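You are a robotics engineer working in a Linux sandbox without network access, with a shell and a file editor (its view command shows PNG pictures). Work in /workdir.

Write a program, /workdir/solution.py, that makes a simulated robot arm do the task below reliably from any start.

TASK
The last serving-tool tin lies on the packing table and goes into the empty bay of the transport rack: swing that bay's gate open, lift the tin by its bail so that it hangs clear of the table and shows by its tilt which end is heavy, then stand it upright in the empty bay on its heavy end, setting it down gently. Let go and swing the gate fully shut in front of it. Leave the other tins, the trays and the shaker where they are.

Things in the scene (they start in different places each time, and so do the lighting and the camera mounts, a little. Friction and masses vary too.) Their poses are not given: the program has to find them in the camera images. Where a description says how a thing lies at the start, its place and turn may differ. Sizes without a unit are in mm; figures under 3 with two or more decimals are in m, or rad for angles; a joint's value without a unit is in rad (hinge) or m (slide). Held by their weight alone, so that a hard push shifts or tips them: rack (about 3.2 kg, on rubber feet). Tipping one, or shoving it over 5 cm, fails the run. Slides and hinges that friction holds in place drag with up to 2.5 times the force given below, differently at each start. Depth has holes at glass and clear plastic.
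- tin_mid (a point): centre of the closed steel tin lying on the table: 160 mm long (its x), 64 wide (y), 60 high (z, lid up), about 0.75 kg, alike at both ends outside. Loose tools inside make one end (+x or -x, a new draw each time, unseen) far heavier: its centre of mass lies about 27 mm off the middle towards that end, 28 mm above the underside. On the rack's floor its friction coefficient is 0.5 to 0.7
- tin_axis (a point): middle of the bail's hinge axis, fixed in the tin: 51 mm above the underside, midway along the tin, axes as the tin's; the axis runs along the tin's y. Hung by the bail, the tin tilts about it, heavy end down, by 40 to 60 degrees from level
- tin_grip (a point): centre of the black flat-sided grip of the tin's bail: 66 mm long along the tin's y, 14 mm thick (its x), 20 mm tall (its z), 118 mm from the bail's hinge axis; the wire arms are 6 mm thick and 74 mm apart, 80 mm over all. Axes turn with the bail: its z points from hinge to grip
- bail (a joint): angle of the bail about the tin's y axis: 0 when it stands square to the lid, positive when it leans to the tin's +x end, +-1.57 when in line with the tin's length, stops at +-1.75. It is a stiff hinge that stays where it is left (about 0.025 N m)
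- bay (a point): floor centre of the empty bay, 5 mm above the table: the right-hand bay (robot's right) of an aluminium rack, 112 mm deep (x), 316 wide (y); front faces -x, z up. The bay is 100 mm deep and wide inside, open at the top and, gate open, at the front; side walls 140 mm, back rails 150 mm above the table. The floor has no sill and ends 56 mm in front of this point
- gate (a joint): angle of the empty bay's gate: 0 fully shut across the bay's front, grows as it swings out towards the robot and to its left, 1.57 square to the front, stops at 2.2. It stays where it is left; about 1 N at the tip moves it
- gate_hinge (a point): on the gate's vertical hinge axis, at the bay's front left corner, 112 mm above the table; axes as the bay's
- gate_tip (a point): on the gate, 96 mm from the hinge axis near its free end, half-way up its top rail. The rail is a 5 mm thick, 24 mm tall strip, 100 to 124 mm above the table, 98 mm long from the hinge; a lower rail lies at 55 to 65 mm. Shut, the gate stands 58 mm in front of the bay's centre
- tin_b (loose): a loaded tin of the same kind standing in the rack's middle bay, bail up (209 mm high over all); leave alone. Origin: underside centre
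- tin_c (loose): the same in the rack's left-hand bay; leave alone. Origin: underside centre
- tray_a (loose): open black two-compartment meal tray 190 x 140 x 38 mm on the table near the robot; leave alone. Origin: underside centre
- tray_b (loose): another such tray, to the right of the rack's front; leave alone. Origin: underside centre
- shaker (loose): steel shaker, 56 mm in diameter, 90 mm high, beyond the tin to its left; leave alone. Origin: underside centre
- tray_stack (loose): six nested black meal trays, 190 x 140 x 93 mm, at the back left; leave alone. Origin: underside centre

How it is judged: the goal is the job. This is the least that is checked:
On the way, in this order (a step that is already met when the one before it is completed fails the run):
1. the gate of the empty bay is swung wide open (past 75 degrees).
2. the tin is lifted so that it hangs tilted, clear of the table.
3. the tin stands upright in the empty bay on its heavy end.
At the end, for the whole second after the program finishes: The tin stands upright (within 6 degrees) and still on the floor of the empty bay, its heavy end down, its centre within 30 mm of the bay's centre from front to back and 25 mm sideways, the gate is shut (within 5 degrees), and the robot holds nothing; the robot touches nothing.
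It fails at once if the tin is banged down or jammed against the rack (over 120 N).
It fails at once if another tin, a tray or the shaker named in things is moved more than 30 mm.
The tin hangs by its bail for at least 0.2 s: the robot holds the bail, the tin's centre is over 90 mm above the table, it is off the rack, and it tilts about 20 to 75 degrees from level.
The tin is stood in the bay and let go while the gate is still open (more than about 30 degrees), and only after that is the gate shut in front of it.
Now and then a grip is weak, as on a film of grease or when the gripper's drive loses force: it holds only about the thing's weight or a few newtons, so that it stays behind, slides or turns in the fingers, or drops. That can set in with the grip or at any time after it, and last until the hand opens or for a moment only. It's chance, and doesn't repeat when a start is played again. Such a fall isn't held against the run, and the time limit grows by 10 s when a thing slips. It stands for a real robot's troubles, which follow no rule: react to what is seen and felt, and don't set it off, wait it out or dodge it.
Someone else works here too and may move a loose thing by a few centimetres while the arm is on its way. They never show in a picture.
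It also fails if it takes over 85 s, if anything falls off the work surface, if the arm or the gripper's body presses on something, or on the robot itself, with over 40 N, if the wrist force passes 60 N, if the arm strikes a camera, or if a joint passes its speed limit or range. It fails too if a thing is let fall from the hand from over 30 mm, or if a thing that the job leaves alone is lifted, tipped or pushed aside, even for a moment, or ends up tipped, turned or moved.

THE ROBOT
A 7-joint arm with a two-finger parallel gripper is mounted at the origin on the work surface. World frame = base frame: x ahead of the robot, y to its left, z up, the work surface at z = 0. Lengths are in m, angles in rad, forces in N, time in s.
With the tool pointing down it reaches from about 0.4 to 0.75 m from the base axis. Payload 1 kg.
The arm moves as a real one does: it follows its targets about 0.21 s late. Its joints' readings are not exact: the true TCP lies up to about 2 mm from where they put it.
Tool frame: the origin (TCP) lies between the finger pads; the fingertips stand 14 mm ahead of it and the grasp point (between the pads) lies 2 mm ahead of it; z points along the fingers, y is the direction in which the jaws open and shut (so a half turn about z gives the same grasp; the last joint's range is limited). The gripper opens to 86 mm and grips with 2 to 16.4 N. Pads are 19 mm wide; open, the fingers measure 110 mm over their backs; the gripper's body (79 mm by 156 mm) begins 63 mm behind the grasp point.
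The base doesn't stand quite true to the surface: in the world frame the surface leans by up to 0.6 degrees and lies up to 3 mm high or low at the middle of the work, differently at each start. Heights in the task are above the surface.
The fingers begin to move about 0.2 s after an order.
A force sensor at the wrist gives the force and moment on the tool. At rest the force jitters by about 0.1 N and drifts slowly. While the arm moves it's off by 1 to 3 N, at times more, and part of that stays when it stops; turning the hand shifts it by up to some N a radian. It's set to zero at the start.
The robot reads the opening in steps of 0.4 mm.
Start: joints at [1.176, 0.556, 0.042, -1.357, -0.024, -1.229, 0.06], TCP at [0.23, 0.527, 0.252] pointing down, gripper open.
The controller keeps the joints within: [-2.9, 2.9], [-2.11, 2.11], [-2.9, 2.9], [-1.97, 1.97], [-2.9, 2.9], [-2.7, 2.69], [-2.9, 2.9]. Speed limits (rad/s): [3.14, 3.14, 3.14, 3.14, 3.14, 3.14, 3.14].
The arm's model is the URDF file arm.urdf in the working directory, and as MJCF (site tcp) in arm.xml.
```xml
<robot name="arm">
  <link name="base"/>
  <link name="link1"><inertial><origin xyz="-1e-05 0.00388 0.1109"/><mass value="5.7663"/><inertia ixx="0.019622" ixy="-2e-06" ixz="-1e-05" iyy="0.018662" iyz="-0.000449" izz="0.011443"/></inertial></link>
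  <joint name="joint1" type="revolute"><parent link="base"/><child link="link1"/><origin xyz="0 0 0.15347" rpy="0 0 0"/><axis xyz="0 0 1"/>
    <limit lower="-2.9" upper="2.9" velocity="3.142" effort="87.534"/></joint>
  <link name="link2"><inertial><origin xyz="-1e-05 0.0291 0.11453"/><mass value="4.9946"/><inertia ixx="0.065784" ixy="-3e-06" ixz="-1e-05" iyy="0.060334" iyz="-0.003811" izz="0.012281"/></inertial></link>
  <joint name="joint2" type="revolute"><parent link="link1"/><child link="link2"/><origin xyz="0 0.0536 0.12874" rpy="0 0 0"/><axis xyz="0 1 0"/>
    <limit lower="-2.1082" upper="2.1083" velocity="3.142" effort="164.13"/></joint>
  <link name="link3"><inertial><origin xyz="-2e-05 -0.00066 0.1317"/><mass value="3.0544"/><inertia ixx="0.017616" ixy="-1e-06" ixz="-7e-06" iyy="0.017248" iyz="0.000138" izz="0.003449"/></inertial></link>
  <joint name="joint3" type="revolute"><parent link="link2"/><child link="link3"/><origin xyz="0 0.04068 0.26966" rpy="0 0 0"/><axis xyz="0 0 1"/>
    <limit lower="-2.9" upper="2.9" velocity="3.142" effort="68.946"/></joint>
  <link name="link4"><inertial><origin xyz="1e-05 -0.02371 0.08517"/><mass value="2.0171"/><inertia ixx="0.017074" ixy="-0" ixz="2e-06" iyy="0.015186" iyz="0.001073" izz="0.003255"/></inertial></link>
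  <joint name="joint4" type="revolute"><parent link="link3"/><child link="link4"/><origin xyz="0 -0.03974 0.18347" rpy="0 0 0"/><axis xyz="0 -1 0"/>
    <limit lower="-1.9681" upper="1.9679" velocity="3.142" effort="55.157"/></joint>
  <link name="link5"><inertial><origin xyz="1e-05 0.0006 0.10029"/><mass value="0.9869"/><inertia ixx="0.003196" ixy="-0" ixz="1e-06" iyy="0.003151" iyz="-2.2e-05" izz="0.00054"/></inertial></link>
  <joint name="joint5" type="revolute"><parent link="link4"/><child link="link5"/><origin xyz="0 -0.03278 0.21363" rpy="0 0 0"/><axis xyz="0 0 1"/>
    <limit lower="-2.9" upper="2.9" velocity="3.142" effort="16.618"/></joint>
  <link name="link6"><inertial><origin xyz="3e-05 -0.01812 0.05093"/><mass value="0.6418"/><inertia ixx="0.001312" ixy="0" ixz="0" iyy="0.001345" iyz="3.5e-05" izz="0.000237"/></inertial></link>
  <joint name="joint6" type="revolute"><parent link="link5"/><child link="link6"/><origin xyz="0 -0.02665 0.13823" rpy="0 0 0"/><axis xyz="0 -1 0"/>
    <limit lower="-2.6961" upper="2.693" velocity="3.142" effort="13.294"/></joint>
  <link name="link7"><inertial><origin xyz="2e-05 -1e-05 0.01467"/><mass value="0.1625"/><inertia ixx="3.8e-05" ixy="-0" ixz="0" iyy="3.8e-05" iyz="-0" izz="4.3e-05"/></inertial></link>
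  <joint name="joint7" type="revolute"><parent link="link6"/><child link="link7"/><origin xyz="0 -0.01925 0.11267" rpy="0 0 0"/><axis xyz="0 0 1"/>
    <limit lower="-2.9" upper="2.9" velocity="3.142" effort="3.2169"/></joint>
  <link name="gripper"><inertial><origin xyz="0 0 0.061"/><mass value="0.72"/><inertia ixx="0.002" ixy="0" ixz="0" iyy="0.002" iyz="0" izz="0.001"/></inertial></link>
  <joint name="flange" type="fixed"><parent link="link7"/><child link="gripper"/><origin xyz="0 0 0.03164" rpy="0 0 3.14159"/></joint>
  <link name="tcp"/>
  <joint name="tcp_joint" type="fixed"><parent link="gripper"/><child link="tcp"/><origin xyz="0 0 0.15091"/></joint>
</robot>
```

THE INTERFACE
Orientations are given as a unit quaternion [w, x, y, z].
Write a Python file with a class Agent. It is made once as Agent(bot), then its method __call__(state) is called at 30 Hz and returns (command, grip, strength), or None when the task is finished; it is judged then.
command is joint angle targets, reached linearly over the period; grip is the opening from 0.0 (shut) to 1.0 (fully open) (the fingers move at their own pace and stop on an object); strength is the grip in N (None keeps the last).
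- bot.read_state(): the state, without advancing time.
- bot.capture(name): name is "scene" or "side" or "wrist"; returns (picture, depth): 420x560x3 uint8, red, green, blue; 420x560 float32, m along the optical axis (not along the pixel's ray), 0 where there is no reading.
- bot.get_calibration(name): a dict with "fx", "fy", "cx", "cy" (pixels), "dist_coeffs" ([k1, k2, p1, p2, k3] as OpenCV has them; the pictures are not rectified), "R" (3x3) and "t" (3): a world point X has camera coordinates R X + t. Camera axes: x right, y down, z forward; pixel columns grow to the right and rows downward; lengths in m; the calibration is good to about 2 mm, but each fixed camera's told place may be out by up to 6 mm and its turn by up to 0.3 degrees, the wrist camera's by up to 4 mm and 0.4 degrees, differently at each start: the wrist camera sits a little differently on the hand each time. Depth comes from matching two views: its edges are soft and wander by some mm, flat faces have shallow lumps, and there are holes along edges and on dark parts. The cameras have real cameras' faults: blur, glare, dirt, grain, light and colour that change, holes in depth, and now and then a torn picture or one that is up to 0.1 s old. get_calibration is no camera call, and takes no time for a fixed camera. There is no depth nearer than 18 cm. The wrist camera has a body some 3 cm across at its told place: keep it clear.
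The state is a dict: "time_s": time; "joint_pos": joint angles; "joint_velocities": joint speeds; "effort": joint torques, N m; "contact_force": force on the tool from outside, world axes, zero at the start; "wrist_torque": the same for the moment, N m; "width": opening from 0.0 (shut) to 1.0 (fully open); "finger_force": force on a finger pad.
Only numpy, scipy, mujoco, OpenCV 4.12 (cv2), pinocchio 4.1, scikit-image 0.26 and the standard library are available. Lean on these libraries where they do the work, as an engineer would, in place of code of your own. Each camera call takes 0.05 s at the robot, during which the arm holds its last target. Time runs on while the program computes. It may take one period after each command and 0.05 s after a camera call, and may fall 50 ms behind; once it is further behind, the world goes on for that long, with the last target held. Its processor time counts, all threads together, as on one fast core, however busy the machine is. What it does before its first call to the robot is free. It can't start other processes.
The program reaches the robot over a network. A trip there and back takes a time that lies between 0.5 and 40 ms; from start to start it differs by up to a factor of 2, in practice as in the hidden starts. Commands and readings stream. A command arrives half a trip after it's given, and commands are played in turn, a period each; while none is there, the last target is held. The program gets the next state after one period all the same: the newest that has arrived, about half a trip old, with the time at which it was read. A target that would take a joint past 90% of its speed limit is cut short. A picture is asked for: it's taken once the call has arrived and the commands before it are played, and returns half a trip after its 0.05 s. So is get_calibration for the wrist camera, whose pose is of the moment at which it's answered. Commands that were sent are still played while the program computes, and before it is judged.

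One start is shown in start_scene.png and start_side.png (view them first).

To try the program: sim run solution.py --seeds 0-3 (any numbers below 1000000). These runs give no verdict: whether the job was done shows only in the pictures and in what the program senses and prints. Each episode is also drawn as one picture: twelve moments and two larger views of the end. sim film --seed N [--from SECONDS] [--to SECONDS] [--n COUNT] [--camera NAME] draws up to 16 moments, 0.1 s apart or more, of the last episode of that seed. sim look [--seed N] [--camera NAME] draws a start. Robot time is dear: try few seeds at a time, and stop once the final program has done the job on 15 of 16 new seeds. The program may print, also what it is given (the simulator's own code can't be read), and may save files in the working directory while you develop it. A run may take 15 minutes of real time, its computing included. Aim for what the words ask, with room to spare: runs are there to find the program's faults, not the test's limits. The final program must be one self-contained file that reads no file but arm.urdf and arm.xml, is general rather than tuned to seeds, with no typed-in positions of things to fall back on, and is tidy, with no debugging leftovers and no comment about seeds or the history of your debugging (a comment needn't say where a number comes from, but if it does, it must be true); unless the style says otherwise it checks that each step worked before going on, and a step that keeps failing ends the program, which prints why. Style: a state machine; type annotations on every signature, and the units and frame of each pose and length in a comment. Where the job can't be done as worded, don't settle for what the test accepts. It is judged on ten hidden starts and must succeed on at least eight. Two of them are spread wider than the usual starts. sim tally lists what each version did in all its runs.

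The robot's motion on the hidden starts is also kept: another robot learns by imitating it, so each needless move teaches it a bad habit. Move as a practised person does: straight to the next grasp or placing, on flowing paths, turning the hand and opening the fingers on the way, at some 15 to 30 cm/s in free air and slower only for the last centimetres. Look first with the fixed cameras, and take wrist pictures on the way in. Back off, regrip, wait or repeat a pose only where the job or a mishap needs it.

View /workdir/start_scene.png

View /workdir/start_side.png

```bash
cd /workdir; ls -la; cat arm.xml; sim --help; sim run --help; sim look --help; sim film --help; nproc; python -V
```

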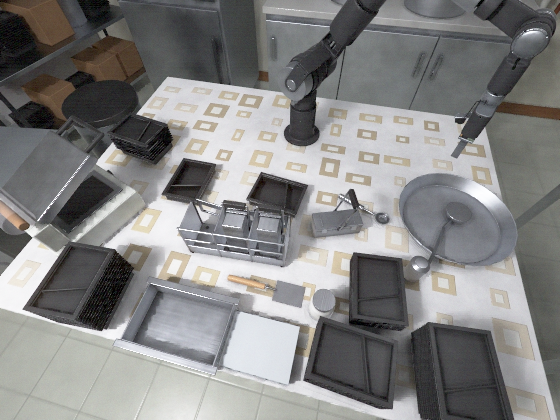

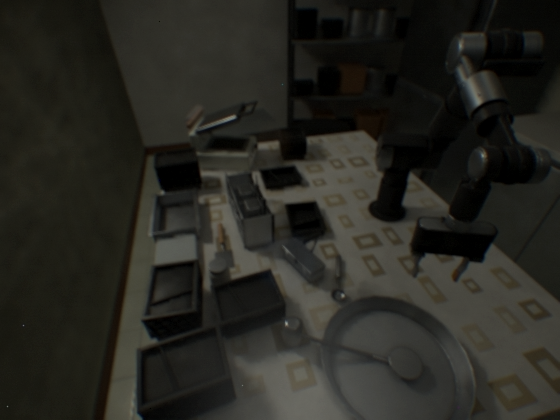

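```text
total 668
drwxr-xr-x  3 agent agent   4096 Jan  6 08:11 .
drwxr-xr-x 23 root  root    4096 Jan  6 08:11 ..
-rw-r--r--  1 agent agent   3485 Jan  1  1970 arm.urdf
-rw-r--r--  1 agent agent   2420 Jan  1  1970 arm.xml
drwxr-xr-x  2 agent agent   4096 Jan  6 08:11 pics
-rw-r--r--  1 agent agent 407995 Jan  1  1970 start_scene.png
-rw-r--r--  1 agent agent 250478 Jan  1  1970 start_side.png
<mujoco model="arm">
  <compiler angle="radian" eulerseq="XYZ"/>
  <worldbody>
    <body name="link1" pos="0 0 0.15347" euler="0 0 0">
      <joint name="joint1" axis="0 0 1" range="-2.9 2.9" armature="1.2"/>
      <inertial pos="-1e-05 0.00388 0.1109" mass="5.7663" fullinertia="0.019622 0.018662 0.011443 -2e-06 -1e-05 -0.000449"/>
      <body name="link2" pos="0 0.0536 0.12874" euler="0 0 0">
        <joint name="joint2" axis="0 1 0" range="-2.1082 2.1083" armature="2.99"/>
        <inertial pos="-1e-05 0.0291 0.11453" mass="4.9946" fullinertia="0.065784 0.060334 0.012281 -3e-06 -1e-05 -0.003811"/>
        <body name="link3" pos="0 0.04068 0.26966" euler="0 0 0">
          <joint name="joint3" axis="0 0 1" range="-2.9 2.9" armature="0.602"/>
          <inertial pos="-2e-05 -0.00066 0.1317" mass="3.0544" fullinertia="0.017616 0.017248 0.003449 -1e-06 -7e-06 0.000138"/>
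          <body name="link4" pos="0 -0.03974 0.18347" euler="0 0 0">
            <joint name="joint4" axis="0 -1 0" range="-1.9681 1.9679" armature="0.567"/>
            <inertial pos="1e-05 -0.02371 0.08517" mass="2.0171" fullinertia="0.017074 0.015186 0.003255 -0 2e-06 0.001073"/>
            <body name="link5" pos="0 -0.03278 0.21363" euler="0 0 0">
              <joint name="joint5" axis="0 0 1" range="-2.9 2.9" armature="0.107"/>
              <inertial pos="1e-05 0.0006 0.10029" mass="0.9869" fullinertia="0.003196 0.003151 0.00054 -0 1e-06 -2.2e-05"/>
              <body name="link6" pos="0 -0.02665 0.13823" euler="0 0 0">
                <joint name="joint6" axis="0 -1 0" range="-2.6961 2.693" armature="0.075"/>
                <inertial pos="3e-05 -0.01812 0.05093" mass="0.6418" fullinertia="0.001312 0.001345 0.000237 0 0 3.5e-05"/>
                <body name="link7" pos="0 -0.01925 0.11267" euler="0 0 0">
                  <joint name="joint7" axis="0 0 1" range="-2.9 2.9" armature="0.00458"/>
                  <inertial pos="2e-05 -1e-05 0.01467" mass="0.1625" fullinertia="3.8e-05 3.8e-05 4.3e-05 -0 0 -0"/>
                  <body name="gripper" pos="0 0 0.03164" euler="0 0 3.14159">
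                    <inertial pos="0 0 0.061" mass="0.72" diaginertia="0.002 0.002 0.001"/>
                    <site name="tcp" pos="0 0 0.15091"/>
                  </body>
                </body>
              </body>
            </body>
          </body>
        </body>
      </body>
    </body>
  </worldbody>
</mujoco>usage: sim [-h] {run,look,film,tally} ...

positional arguments:
  {run,look,film,tally}

options:
  -h, --help            show this help message and exit
usage: sim run [-h] [--seeds SEEDS] [--film] program

positional arguments:
  program

options:
  -h, --help     show this help message and exit
  --seeds SEEDS
  --film
usage: sim look [-h] [--seed SEED] [--camera CAMERA]

options:
  -h, --help       show this help message and exit
  --seed SEED
  --camera CAMERA
usage: sim film [-h] [--seed SEED] [--from START] [--to STOP] [--n N]
                [--camera CAMERA]

options:
  -h, --help       show this help message and exit
  --seed SEED
  --from START
  --to STOP
  --n N
  --camera CAMERA
4
Python 3.13.15
```

```bash
cd /workdir; mkdir -p data dev; cat > dev/cap.py <<'E'
import numpy as np, pickle, time, os
class Agent:
    def __init__(s, bot): s.bot=bot
    def __call__(s, state):
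        d={'state':state}
        for n in ['scene','side','wrist']:
            d[n]=[s.bot.capture(n) for _ in range(3)]
            d[n+'_cal']=s.bot.get_calibration(n)
        i=len([f for f in os.listdir('data') if f.startswith('cap')])
        pickle.dump(d,open(f'data/cap{i}.pkl','wb'))
        print(i,state, s.bot.read_state()['time_s'])
        for n in ['scene','side','wrist']: print(n,d[n+'_cal'])
        return None
E
sim run dev/cap.py --seeds 0-0; ls data pics; sim tally
```

```text
seed 0: ran (2.11 s)
  peaks (forces smoothed over 0.04 s; joint_speed as a share of its limit): {'wrist_N': 0.9, 'joint_speed': 0.01}
  printed:
    0 {'time_s': 0.0, 'joint_pos': array([ 1.17559242,  0.56661485,  0.04381276, -1.35826971, -0.0213708 ,
           -1.22942845,  0.0603466 ]), 'joint_velocities': array([-0.00373225,  0.01108983,  0.00124357, -0.00537047,  0.00152668,
            0.00248765,  0.00079809]), 'effort': array([-1.21693256e-01, -3.00657225e+01, -1.77832170e+00,  1.23811614e+01,
           -6.29585826e-01, -3.74234707e-02,  1.24697226e-02]), 'contact_force': array([0., 0., 0.]), 'wrist_torque': array([-0.00313207, -0.00202594, -0.00471114]), 'finger_force': 0.0, 'width': 1.0001987374327799} 0.7917
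    scene {'fx': 287.7, 'fy': 287.7, 'cx': 279.5, 'cy': 209.5, 'dist_coeffs': array([-0.0076,  0.0103,  0.    ,  0.    ,  0.    ]), 'R': array([[-0.22785717,  0.97362078,  0.01198673],
           [ 0.80532759,  0.19536232, -0.55971514],
           [-0.54729205, -0.11788187, -0.82859838]]), 't': array([ 0.08636279, -0.32086198,  1.30907254])}
    side {'fx': 305.67833333333334, 'fy': 305.67833333333334, 'cx': 282.89500000000004, 'cy': 212.98833333333334, 'dist_coeffs': array([0., 0., 0., 0., 0.]), 'R': array([[-0.97751374,  0.21006017,  0.01848275],
           [ 0.11650602,  0.61105189, -0.78296995],
           [-0.17576472, -0.76321053, -0.62178489]]), 't': array([0.47502978, 0.03378043, 1.30846006])}
    wrist {'fx': 378.34999999999997, 'fy': 378.175, 'cx': 280.375, 'cy': 209.85, 'dist_coeffs': array([-0.028 ,  0.0185,  0.    ,  0.    ,  0.    ]), 'R': array([[ 0.91665619, -0.39966176, -0.00344968],
           [-0.38259342, -0.87993968,  0.28165303],
           [-0.11560146, -0.25685917, -0.95951012]]), 't': array([-0.01189497,  0.51542876,  0.5426621 ])}
1 run
data:
cap0.pkl

pics:
version 1, dev/cap.py: 1 runs, on seeds 0; peak wrist force 1 N, highest fall 0 mm, largest shift of a thing to be left alone 0 mm
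The program as it stands hasn't run.
```

```bash
cd /workdir; sim run dev/cap.py --seeds 1-5 | grep -v -e '^   *\[' | cut -c1-200 | grep -e seed -e "scene {" -e "side {"; ls pics; cat > dev/view.py <<'E'
import pickle,sys,numpy as np,cv2
rows=[]
for i in range(6):
    d=pickle.load(open(f'data/cap{i}.pkl','rb'))
    r=[]
    for n in ['scene','side','wrist']:
        r.append(d[n][0][0][:,:,::-1])
    rows.append(np.hstack(r))
cv2.imwrite('dev/a.png',np.vstack(rows[:3]));cv2.imwrite('dev/b.png',np.vstack(rows[3:]))
E
python dev/view.py
```

View /workdir/dev/a.png

View /workdir/dev/b.png

```text
seed 1: ran (1.99 s)
    scene {'fx': 287.7, 'fy': 287.7, 'cx': 279.5, 'cy': 209.5, 'dist_coeffs': array([-0.0076,  0.0103,  0.    ,  0.    ,  0.    ]), 'R': array([[-0.17094129,  0.98525394,  0.00733205],
    side {'fx': 305.67833333333334, 'fy': 305.67833333333334, 'cx': 282.89500000000004, 'cy': 212.98833333333334, 'dist_coeffs': array([0., 0., 0., 0., 0.]), 'R': array([[-0.9706475 ,  0.24032286, -0.
seed 2: ran (2.04 s)
    scene {'fx': 287.7, 'fy': 287.7, 'cx': 279.5, 'cy': 209.5, 'dist_coeffs': array([-0.0076,  0.0103,  0.    ,  0.    ,  0.    ]), 'R': array([[-0.23508788,  0.97195911, -0.00540202],
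    side {'fx': 305.67833333333334, 'fy': 305.67833333333334, 'cx': 282.89500000000004, 'cy': 212.98833333333334, 'dist_coeffs': array([0., 0., 0., 0., 0.]), 'R': array([[-0.98072799,  0.19535808,  0.
seed 3: ran (1.98 s)
    scene {'fx': 287.7, 'fy': 287.7, 'cx': 279.5, 'cy': 209.5, 'dist_coeffs': array([-0.0076,  0.0103,  0.    ,  0.    ,  0.    ]), 'R': array([[-0.21621612,  0.97633447, -0.00464599],
    side {'fx': 305.67833333333334, 'fy': 305.67833333333334, 'cx': 282.89500000000004, 'cy': 212.98833333333334, 'dist_coeffs': array([0., 0., 0., 0., 0.]), 'R': array([[-0.97821823,  0.20755631, -0.
seed 4: ran (2.15 s)
    scene {'fx': 287.7, 'fy': 287.7, 'cx': 279.5, 'cy': 209.5, 'dist_coeffs': array([-0.0076,  0.0103,  0.    ,  0.    ,  0.    ]), 'R': array([[-0.2021222 ,  0.97934566, -0.00535685],
    side {'fx': 305.67833333333334, 'fy': 305.67833333333334, 'cx': 282.89500000000004, 'cy': 212.98833333333334, 'dist_coeffs': array([0., 0., 0., 0., 0.]), 'R': array([[-0.96555291,  0.25994516,  0.
seed 5: ran (2.08 s)
    scene {'fx': 287.7, 'fy': 287.7, 'cx': 279.5, 'cy': 209.5, 'dist_coeffs': array([-0.0076,  0.0103,  0.    ,  0.    ,  0.    ]), 'R': array([[-0.23554121,  0.97164922,  0.02044819],
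    side {'fx': 305.67833333333334, 'fy': 305.67833333333334, 'cx': 282.89500000000004, 'cy': 212.98833333333334, 'dist_coeffs': array([0., 0., 0., 0., 0.]), 'R': array([[-0.97336031,  0.22852023, -0.
```

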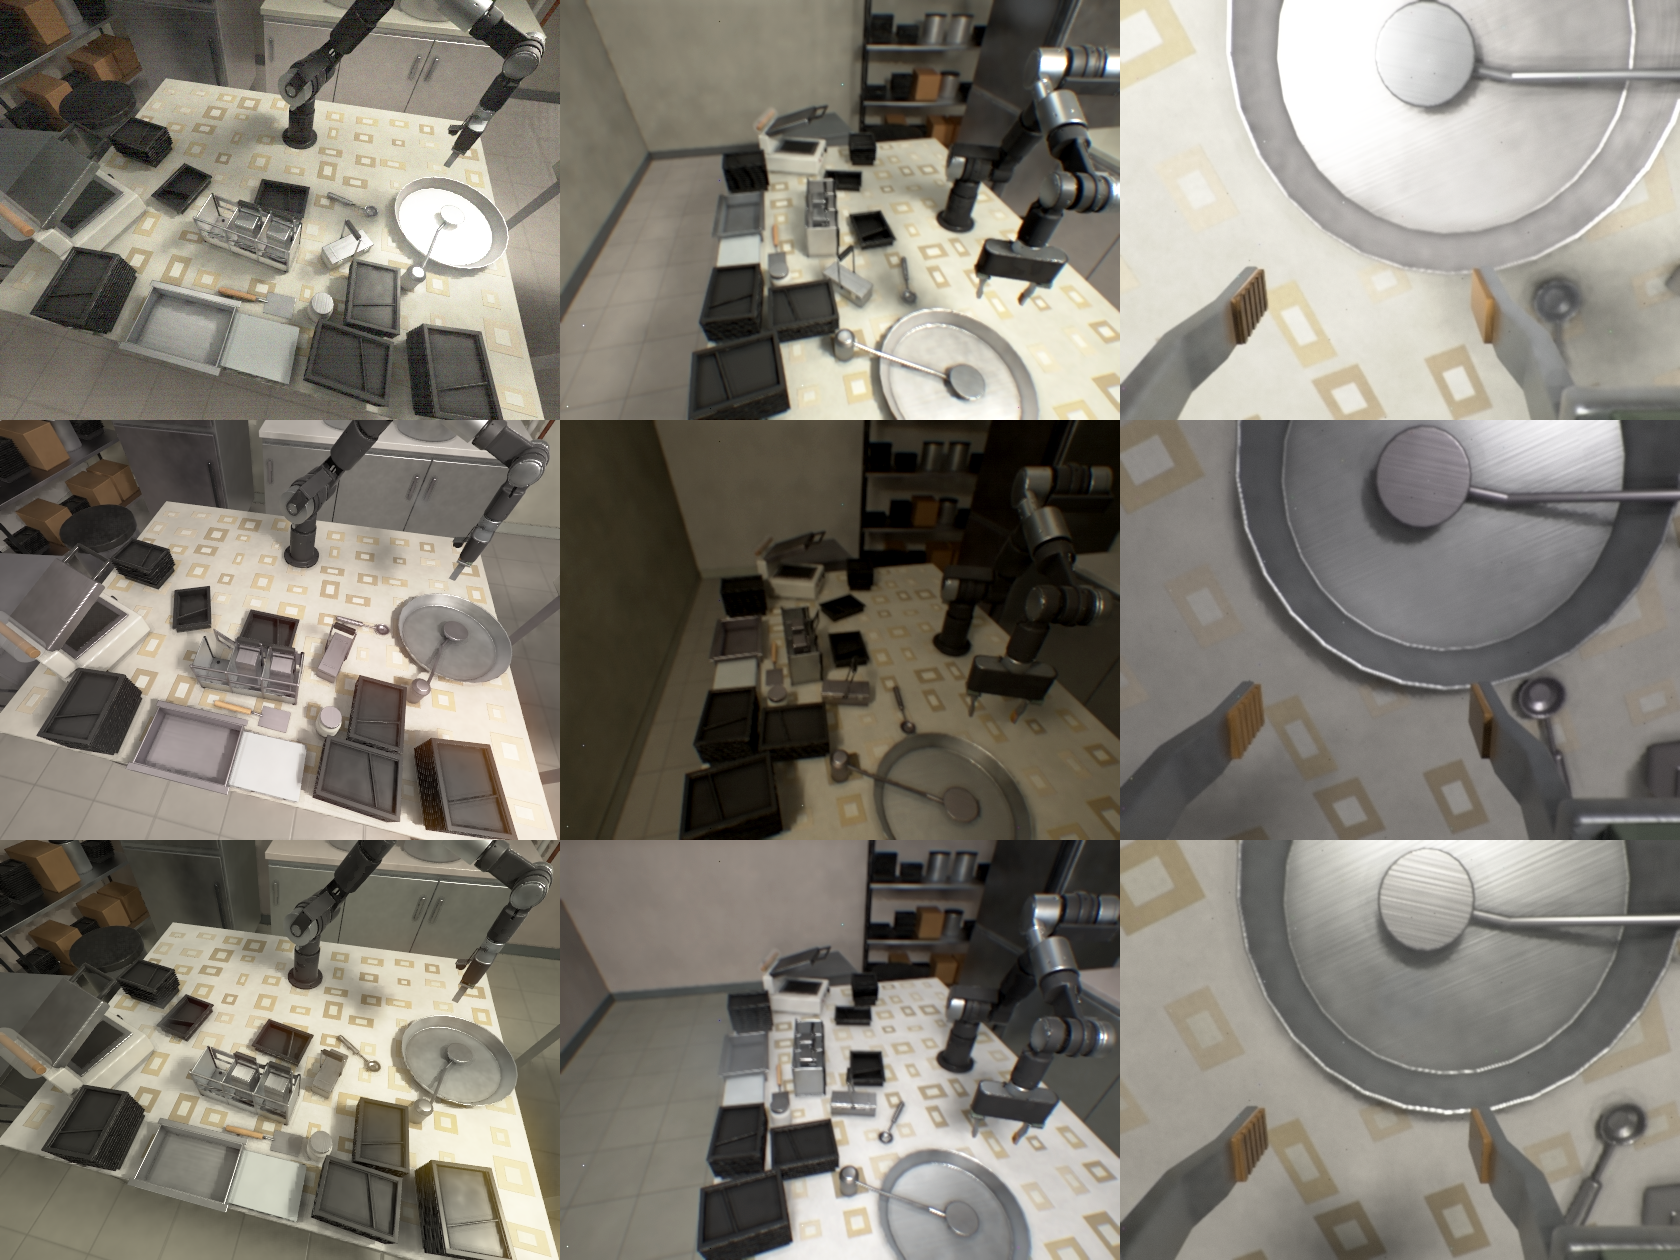

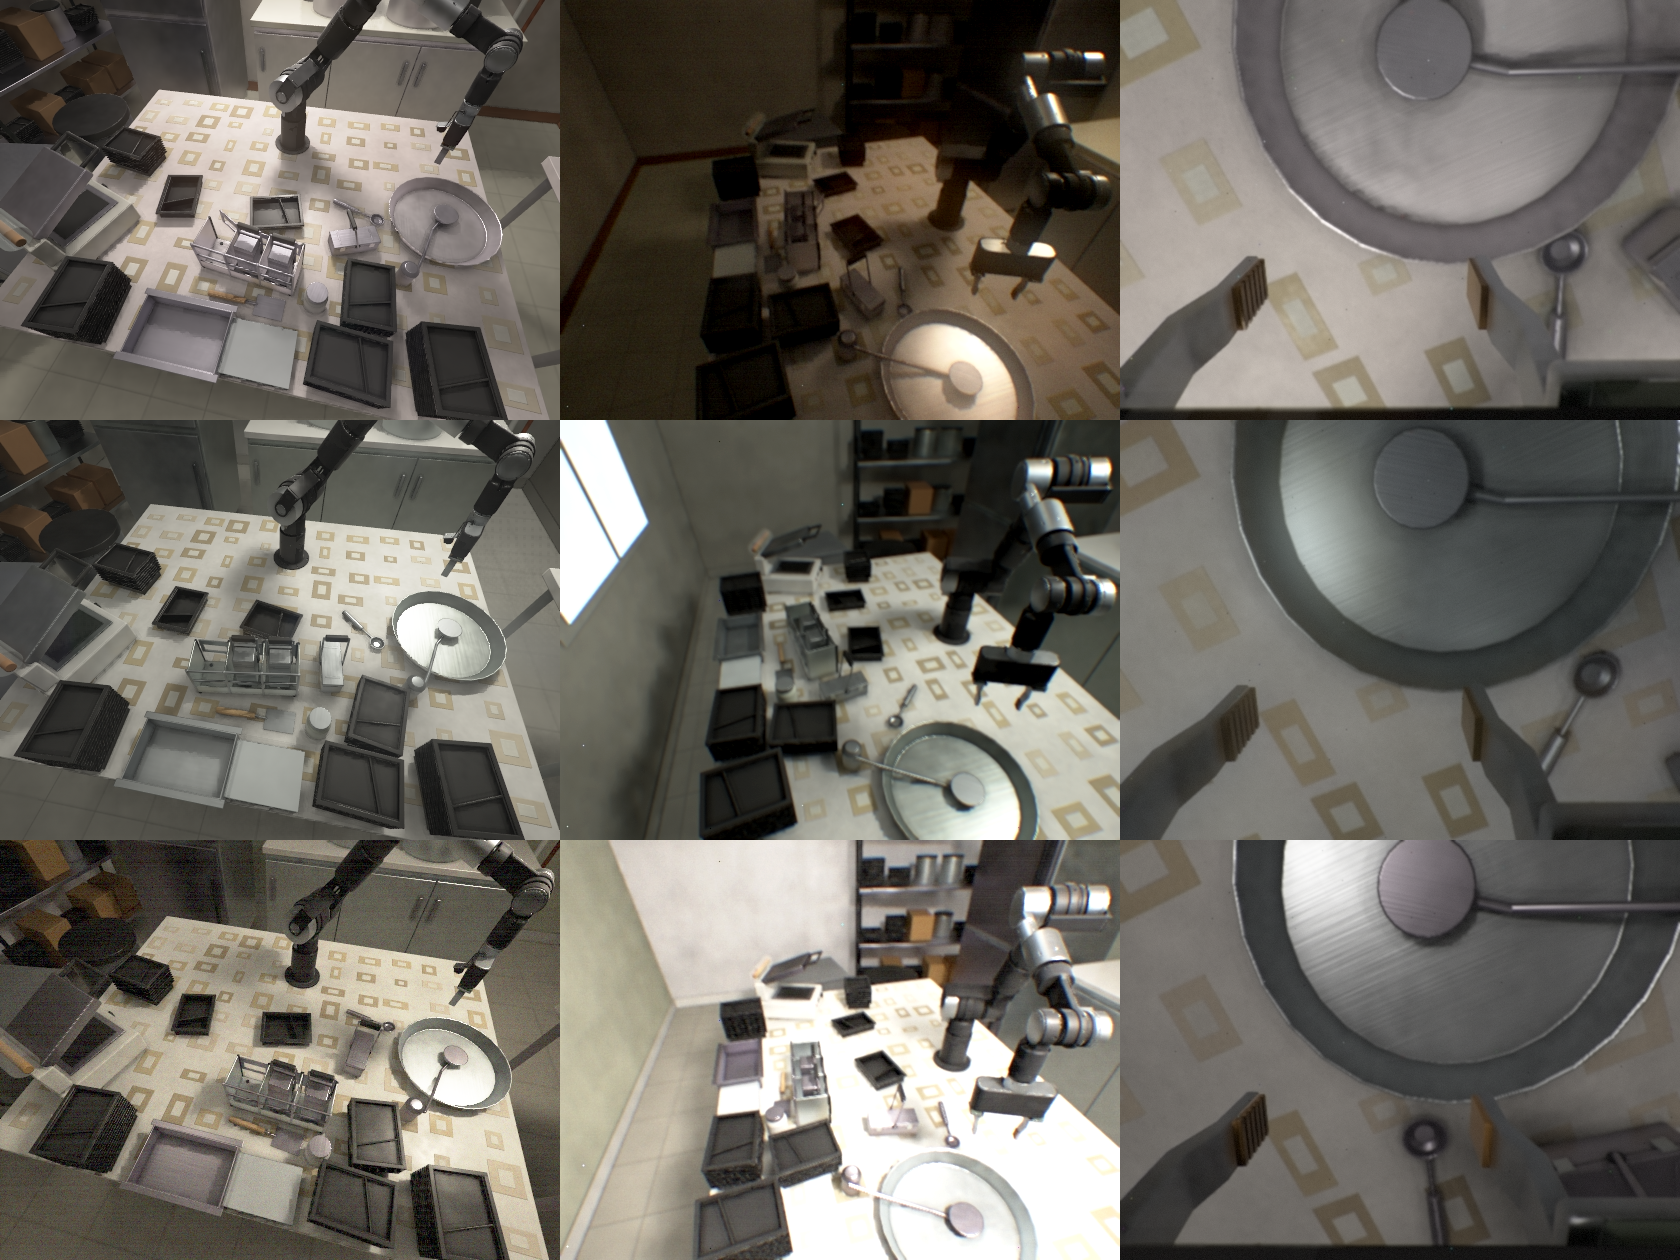

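```bash
cd /workdir; cat > dev/u.py <<'E'
import pickle,sys,numpy as np,cv2
def cloud(dep,c):
    K=np.array([[c['fx'],0,c['cx']],[0,c['fy'],c['cy']],[0,0,1]])
    v,u=np.mgrid[:420,:560]
    n=cv2.undistortPoints(np.stack([u,v],-1).reshape(-1,1,2).astype(np.float64),K,c['dist_coeffs']).reshape(420,560,2)
    P=np.dstack([n*dep[...,None],dep])
    return (P-c['t'])@c['R']
def top(P,ok,x0=0.2,x1=0.85,y0=-0.45,y1=0.5,res=0.0015,zmax=0.22,r=1):
    p=P[ok]; p=p[(p[:,0]>x0)&(p[:,0]<x1)&(p[:,1]>y0)&(p[:,1]<y1)&(p[:,2]<zmax+0.03)]
    p=p[np.argsort(p[:,2])]
    H=int((x1-x0)/res)+1;W=int((y1-y0)/res)+1
    im=np.full((H,W),-1.0,np.float32)
    im[((x1-p[:,0])/res).astype(int),((y1-p[:,1])/res).astype(int)]=p[:,2]
    if r: im=cv2.dilate(im,np.ones((r+1,r+1)))
    c=cv2.applyColorMap(np.clip((im+0.01)/(zmax+0.01)*255,0,255).astype(np.uint8),cv2.COLORMAP_TURBO)
    c[im<-0.5]=255
    return c
E
cat > dev/v2.py <<'E'
from u import *
rows=[]
for i in range(3):
    d=pickle.load(open(f'../data/cap{i}.pkl','rb'))
    r=[]
    for n in ['scene','side']:
        dep=d[n][0][1];P=cloud(dep,d[n+'_cal'])
        r.append(top(P,dep>0))
        c=d[n+'_cal'];print(n,-c['R'].T@c['t'])
    rows.append(np.hstack(r))
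cv2.imwrite('a.png',np.vstack(rows))
rows=[]
for i in [0,1,3]:
    d=pickle.load(open(f'../data/cap{i}.pkl','rb'))
    im,dep=d['scene'][0];P=cloud(dep,d['scene_cal'])
    c=cv2.applyColorMap(np.clip((P[...,2]+0.01)/0.23*255,0,255).astype(np.uint8),cv2.COLORMAP_TURBO);c[dep==0]=255
    rows.append(np.hstack([cv2.resize(x[180:300,175:395],None,fx=4,fy=4,interpolation=it) for x,it in ((im[:,:,::-1],cv2.INTER_CUBIC),(c,0))]))
cv2.imwrite('b.png',np.vstack(rows))
E
cd dev; python v2.py
```

View /workdir/dev/a.png

View /workdir/dev/b.png

```text
scene [0.99452238 0.13291565 0.90406887]
side [0.69039363 0.87820406 0.83124991]
scene [1.00406675 0.12610213 0.89107442]
side [0.6616032  0.90429627 0.82654998]
scene [1.01210703 0.13794722 0.88778909]
side [0.68457637 0.89509191 0.86585725]
```

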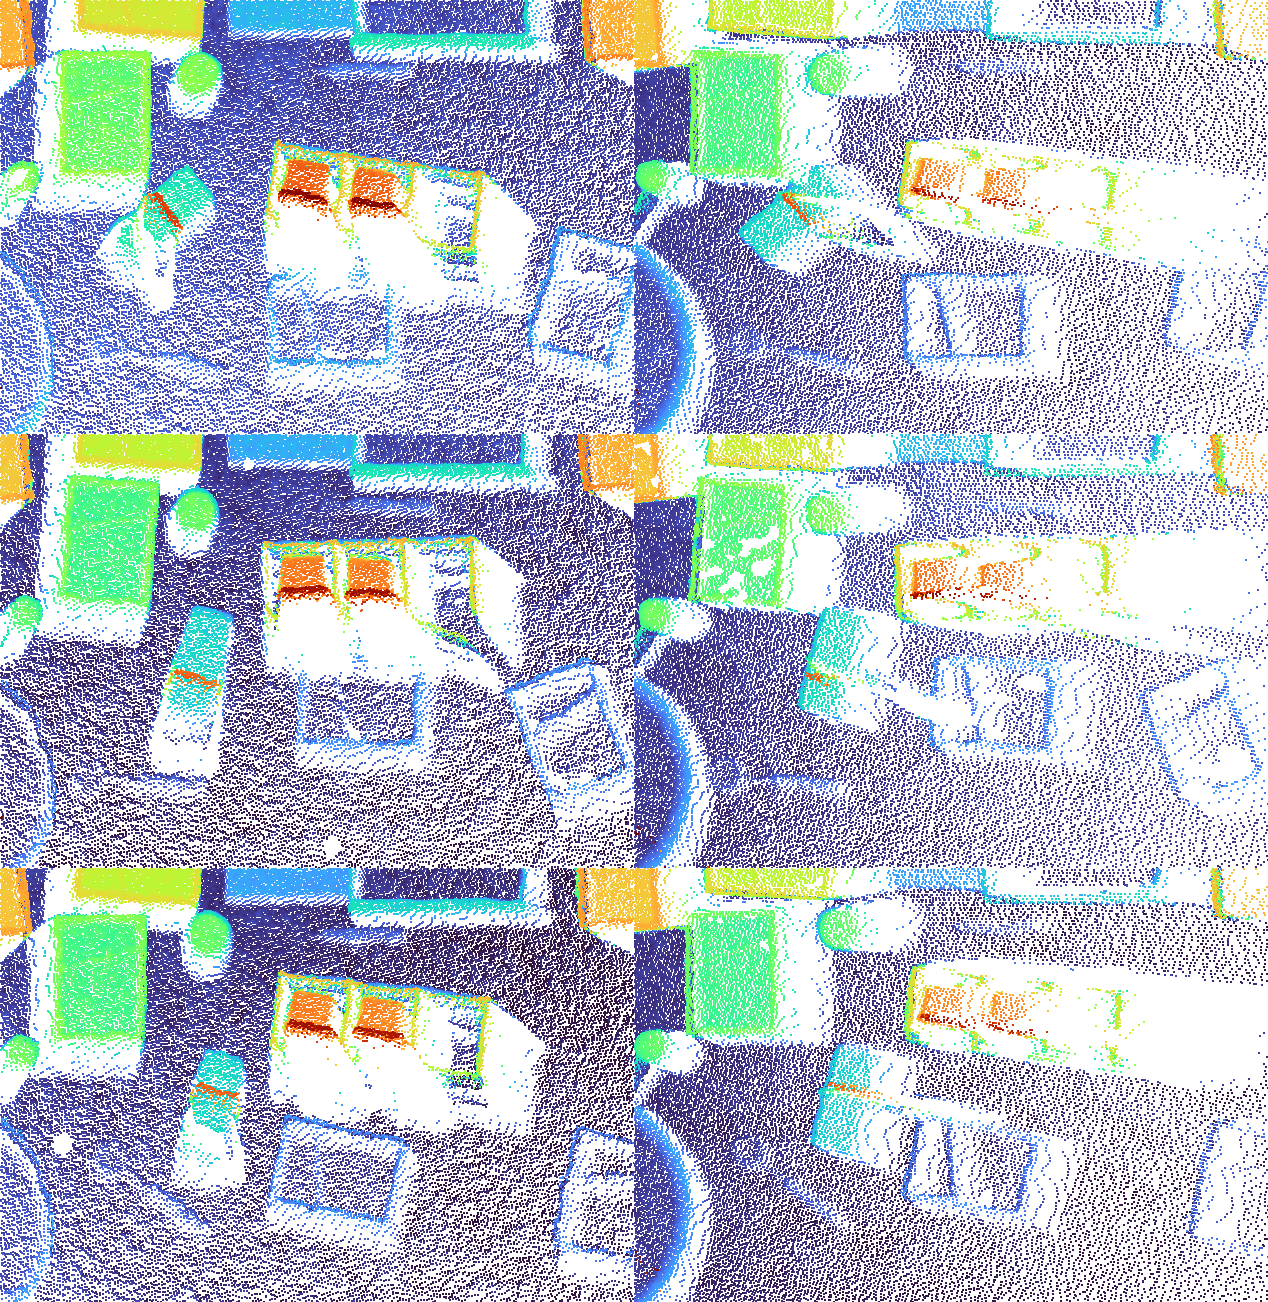

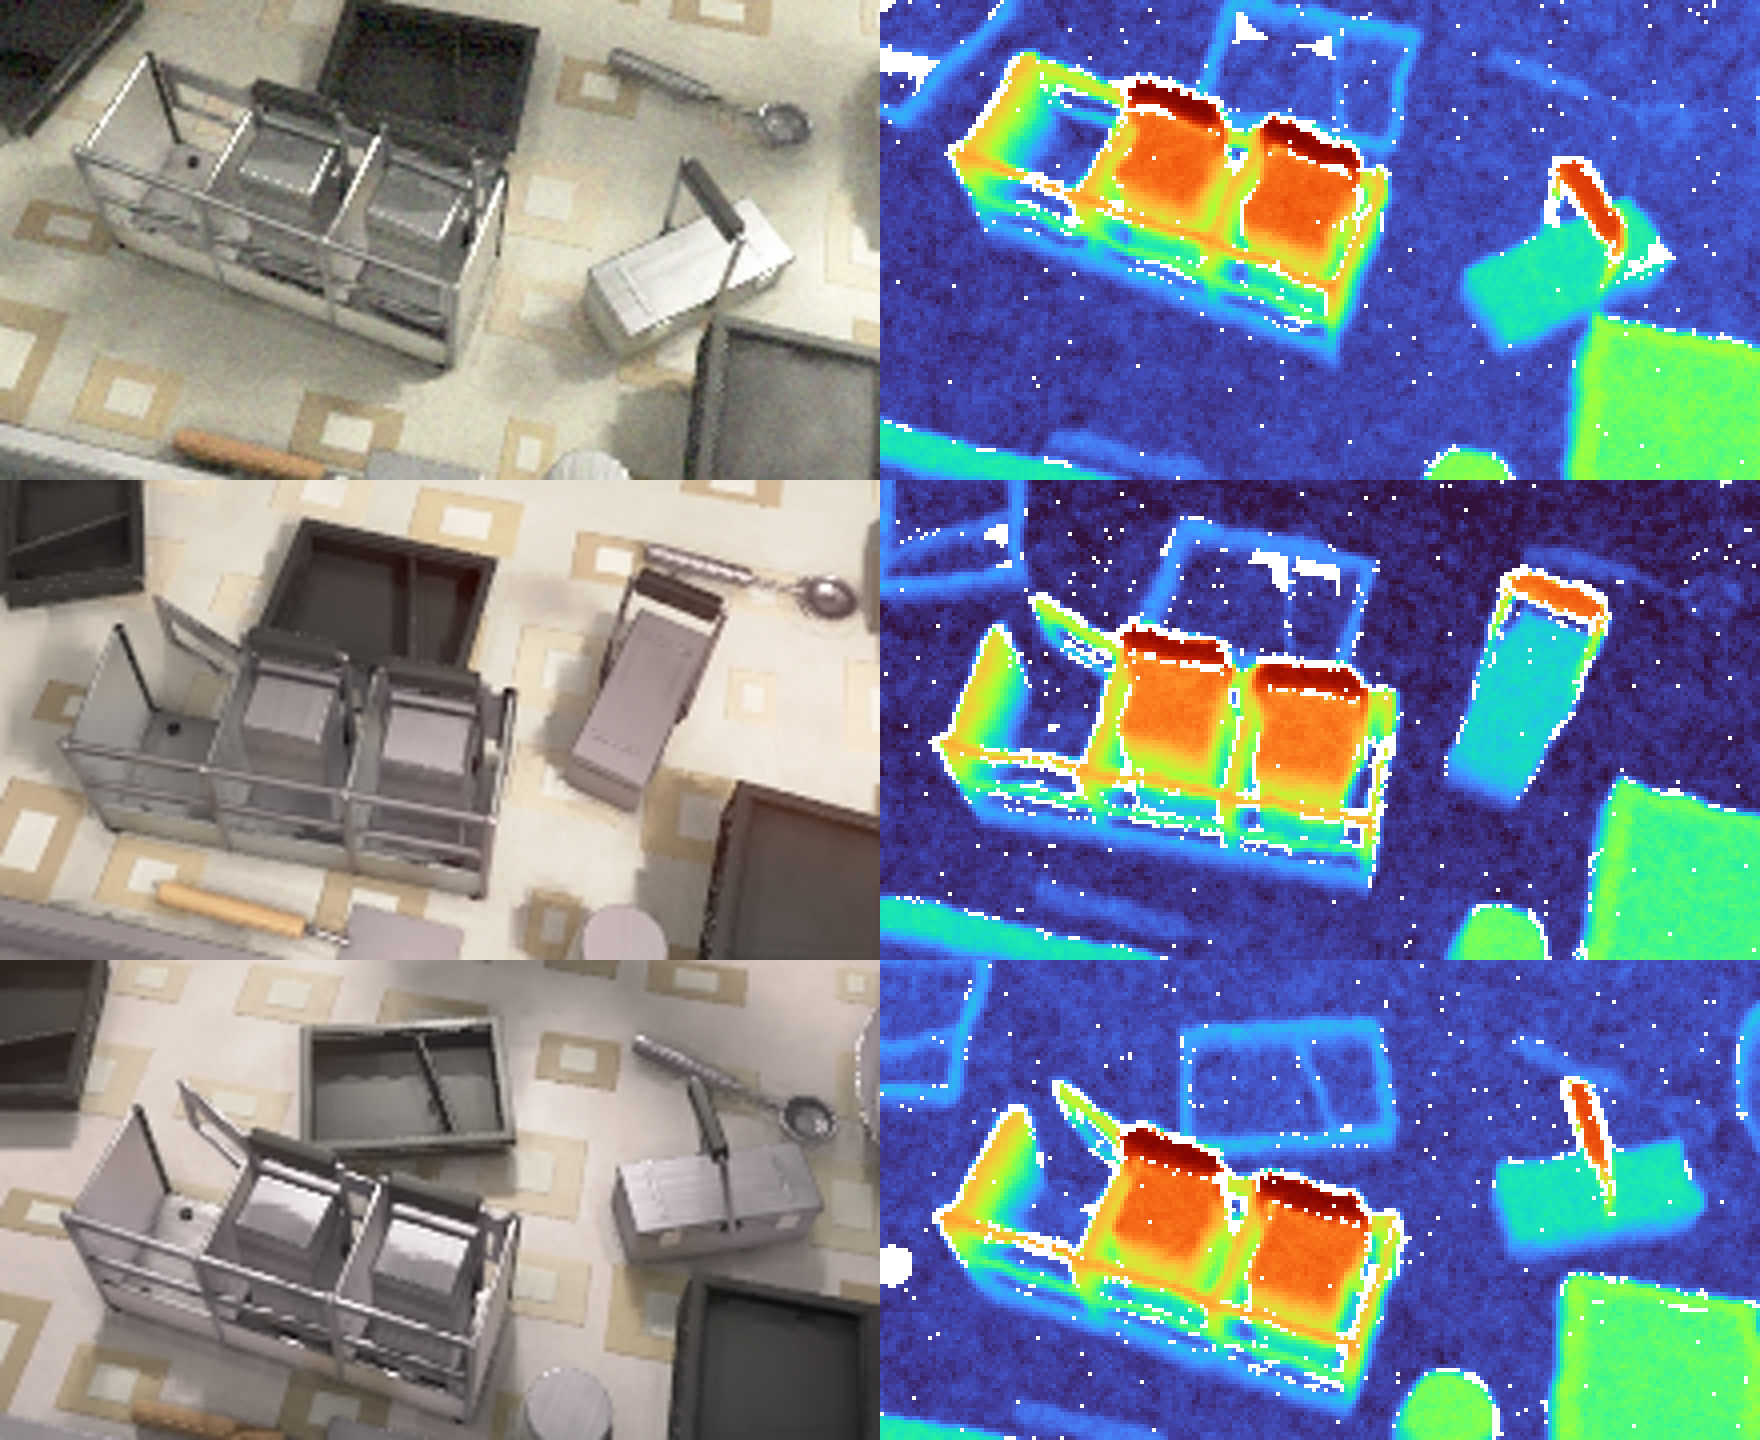

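```bash
cd /workdir; cat > dev/kin.py <<'E'
import numpy as np, mujoco
from scipy.spatial.transform import Rotation as Rot
m=mujoco.MjModel.from_xml_path('/workdir/arm.xml' if __import__('os').path.exists('/workdir/arm.xml') else 'arm.xml'); d=mujoco.MjData(m)
def fk(q):
    d.qpos[:]=q; mujoco.mj_kinematics(m,d); mujoco.mj_comPos(m,d)
    return d.site_xpos[0].copy(), d.site_xmat[0].reshape(3,3).copy()
def ik(p,R,q,n=30):
    q=q.copy(); J=np.zeros((6,7))
    for _ in range(n):
        p0,R0=fk(q); mujoco.mj_jacSite(m,d,J[:3],J[3:],0)
        e=np.r_[p-p0,Rot.from_matrix(R@R0.T).as_rotvec()]
        Ji=J.T@np.linalg.inv(J@J.T+1e-5*np.eye(6))
        z=np.zeros(7); z[2]=-0.2*q[2]
        dq=Ji@e+z-Ji@J@z
        q=np.clip(q+dq*min(1,0.3/max(abs(dq).max(),1e-9)),m.jnt_range[:,0]+.02,m.jnt_range[:,1]-.02)
    return q
E
cd dev; python - <<'E'
from kin import *; import pickle
np.set_printoptions(precision=4,suppress=True)
for i in range(6):
    D=pickle.load(open(f'../data/cap{i}.pkl','rb'))
    p,R=fk(D['state']['joint_pos']); c=D['wrist_cal']
    if i==0: print(p,R)
    print(R.T@(-c['R'].T@c['t']-p), (R.T@c['R'].T).ravel())
E
```

```text
[0.2285 0.5267 0.2456] [[ 0.3996  0.9167 -0.0074]
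 [ 0.9166 -0.3997 -0.0103]
 [-0.0124 -0.0027 -0.9999]]
[ 0.0717  0.0139 -0.1308] [ 0.     -0.9629 -0.2698  1.      0.0002 -0.0007  0.0007 -0.2698  0.9629]
[ 0.0715  0.0138 -0.1301] [ 0.0001 -0.9625 -0.2711  1.      0.0004 -0.0009  0.0009 -0.2711  0.9625]
[ 0.0715  0.0138 -0.1301] [ 0.     -0.9625 -0.2712  1.      0.0003 -0.001   0.001  -0.2712  0.9625]
[ 0.0714  0.0137 -0.13  ] [ 0.0001 -0.9625 -0.2714  1.      0.0004 -0.0009  0.001  -0.2714  0.9625]
[ 0.0715  0.0139 -0.1301] [-0.     -0.9625 -0.2711  1.      0.0002 -0.0009  0.0009 -0.2711  0.9625]
[ 0.0714  0.0137 -0.13  ] [ 0.0002 -0.9625 -0.2713  1.      0.0004 -0.001   0.001  -0.2713  0.9625]
```

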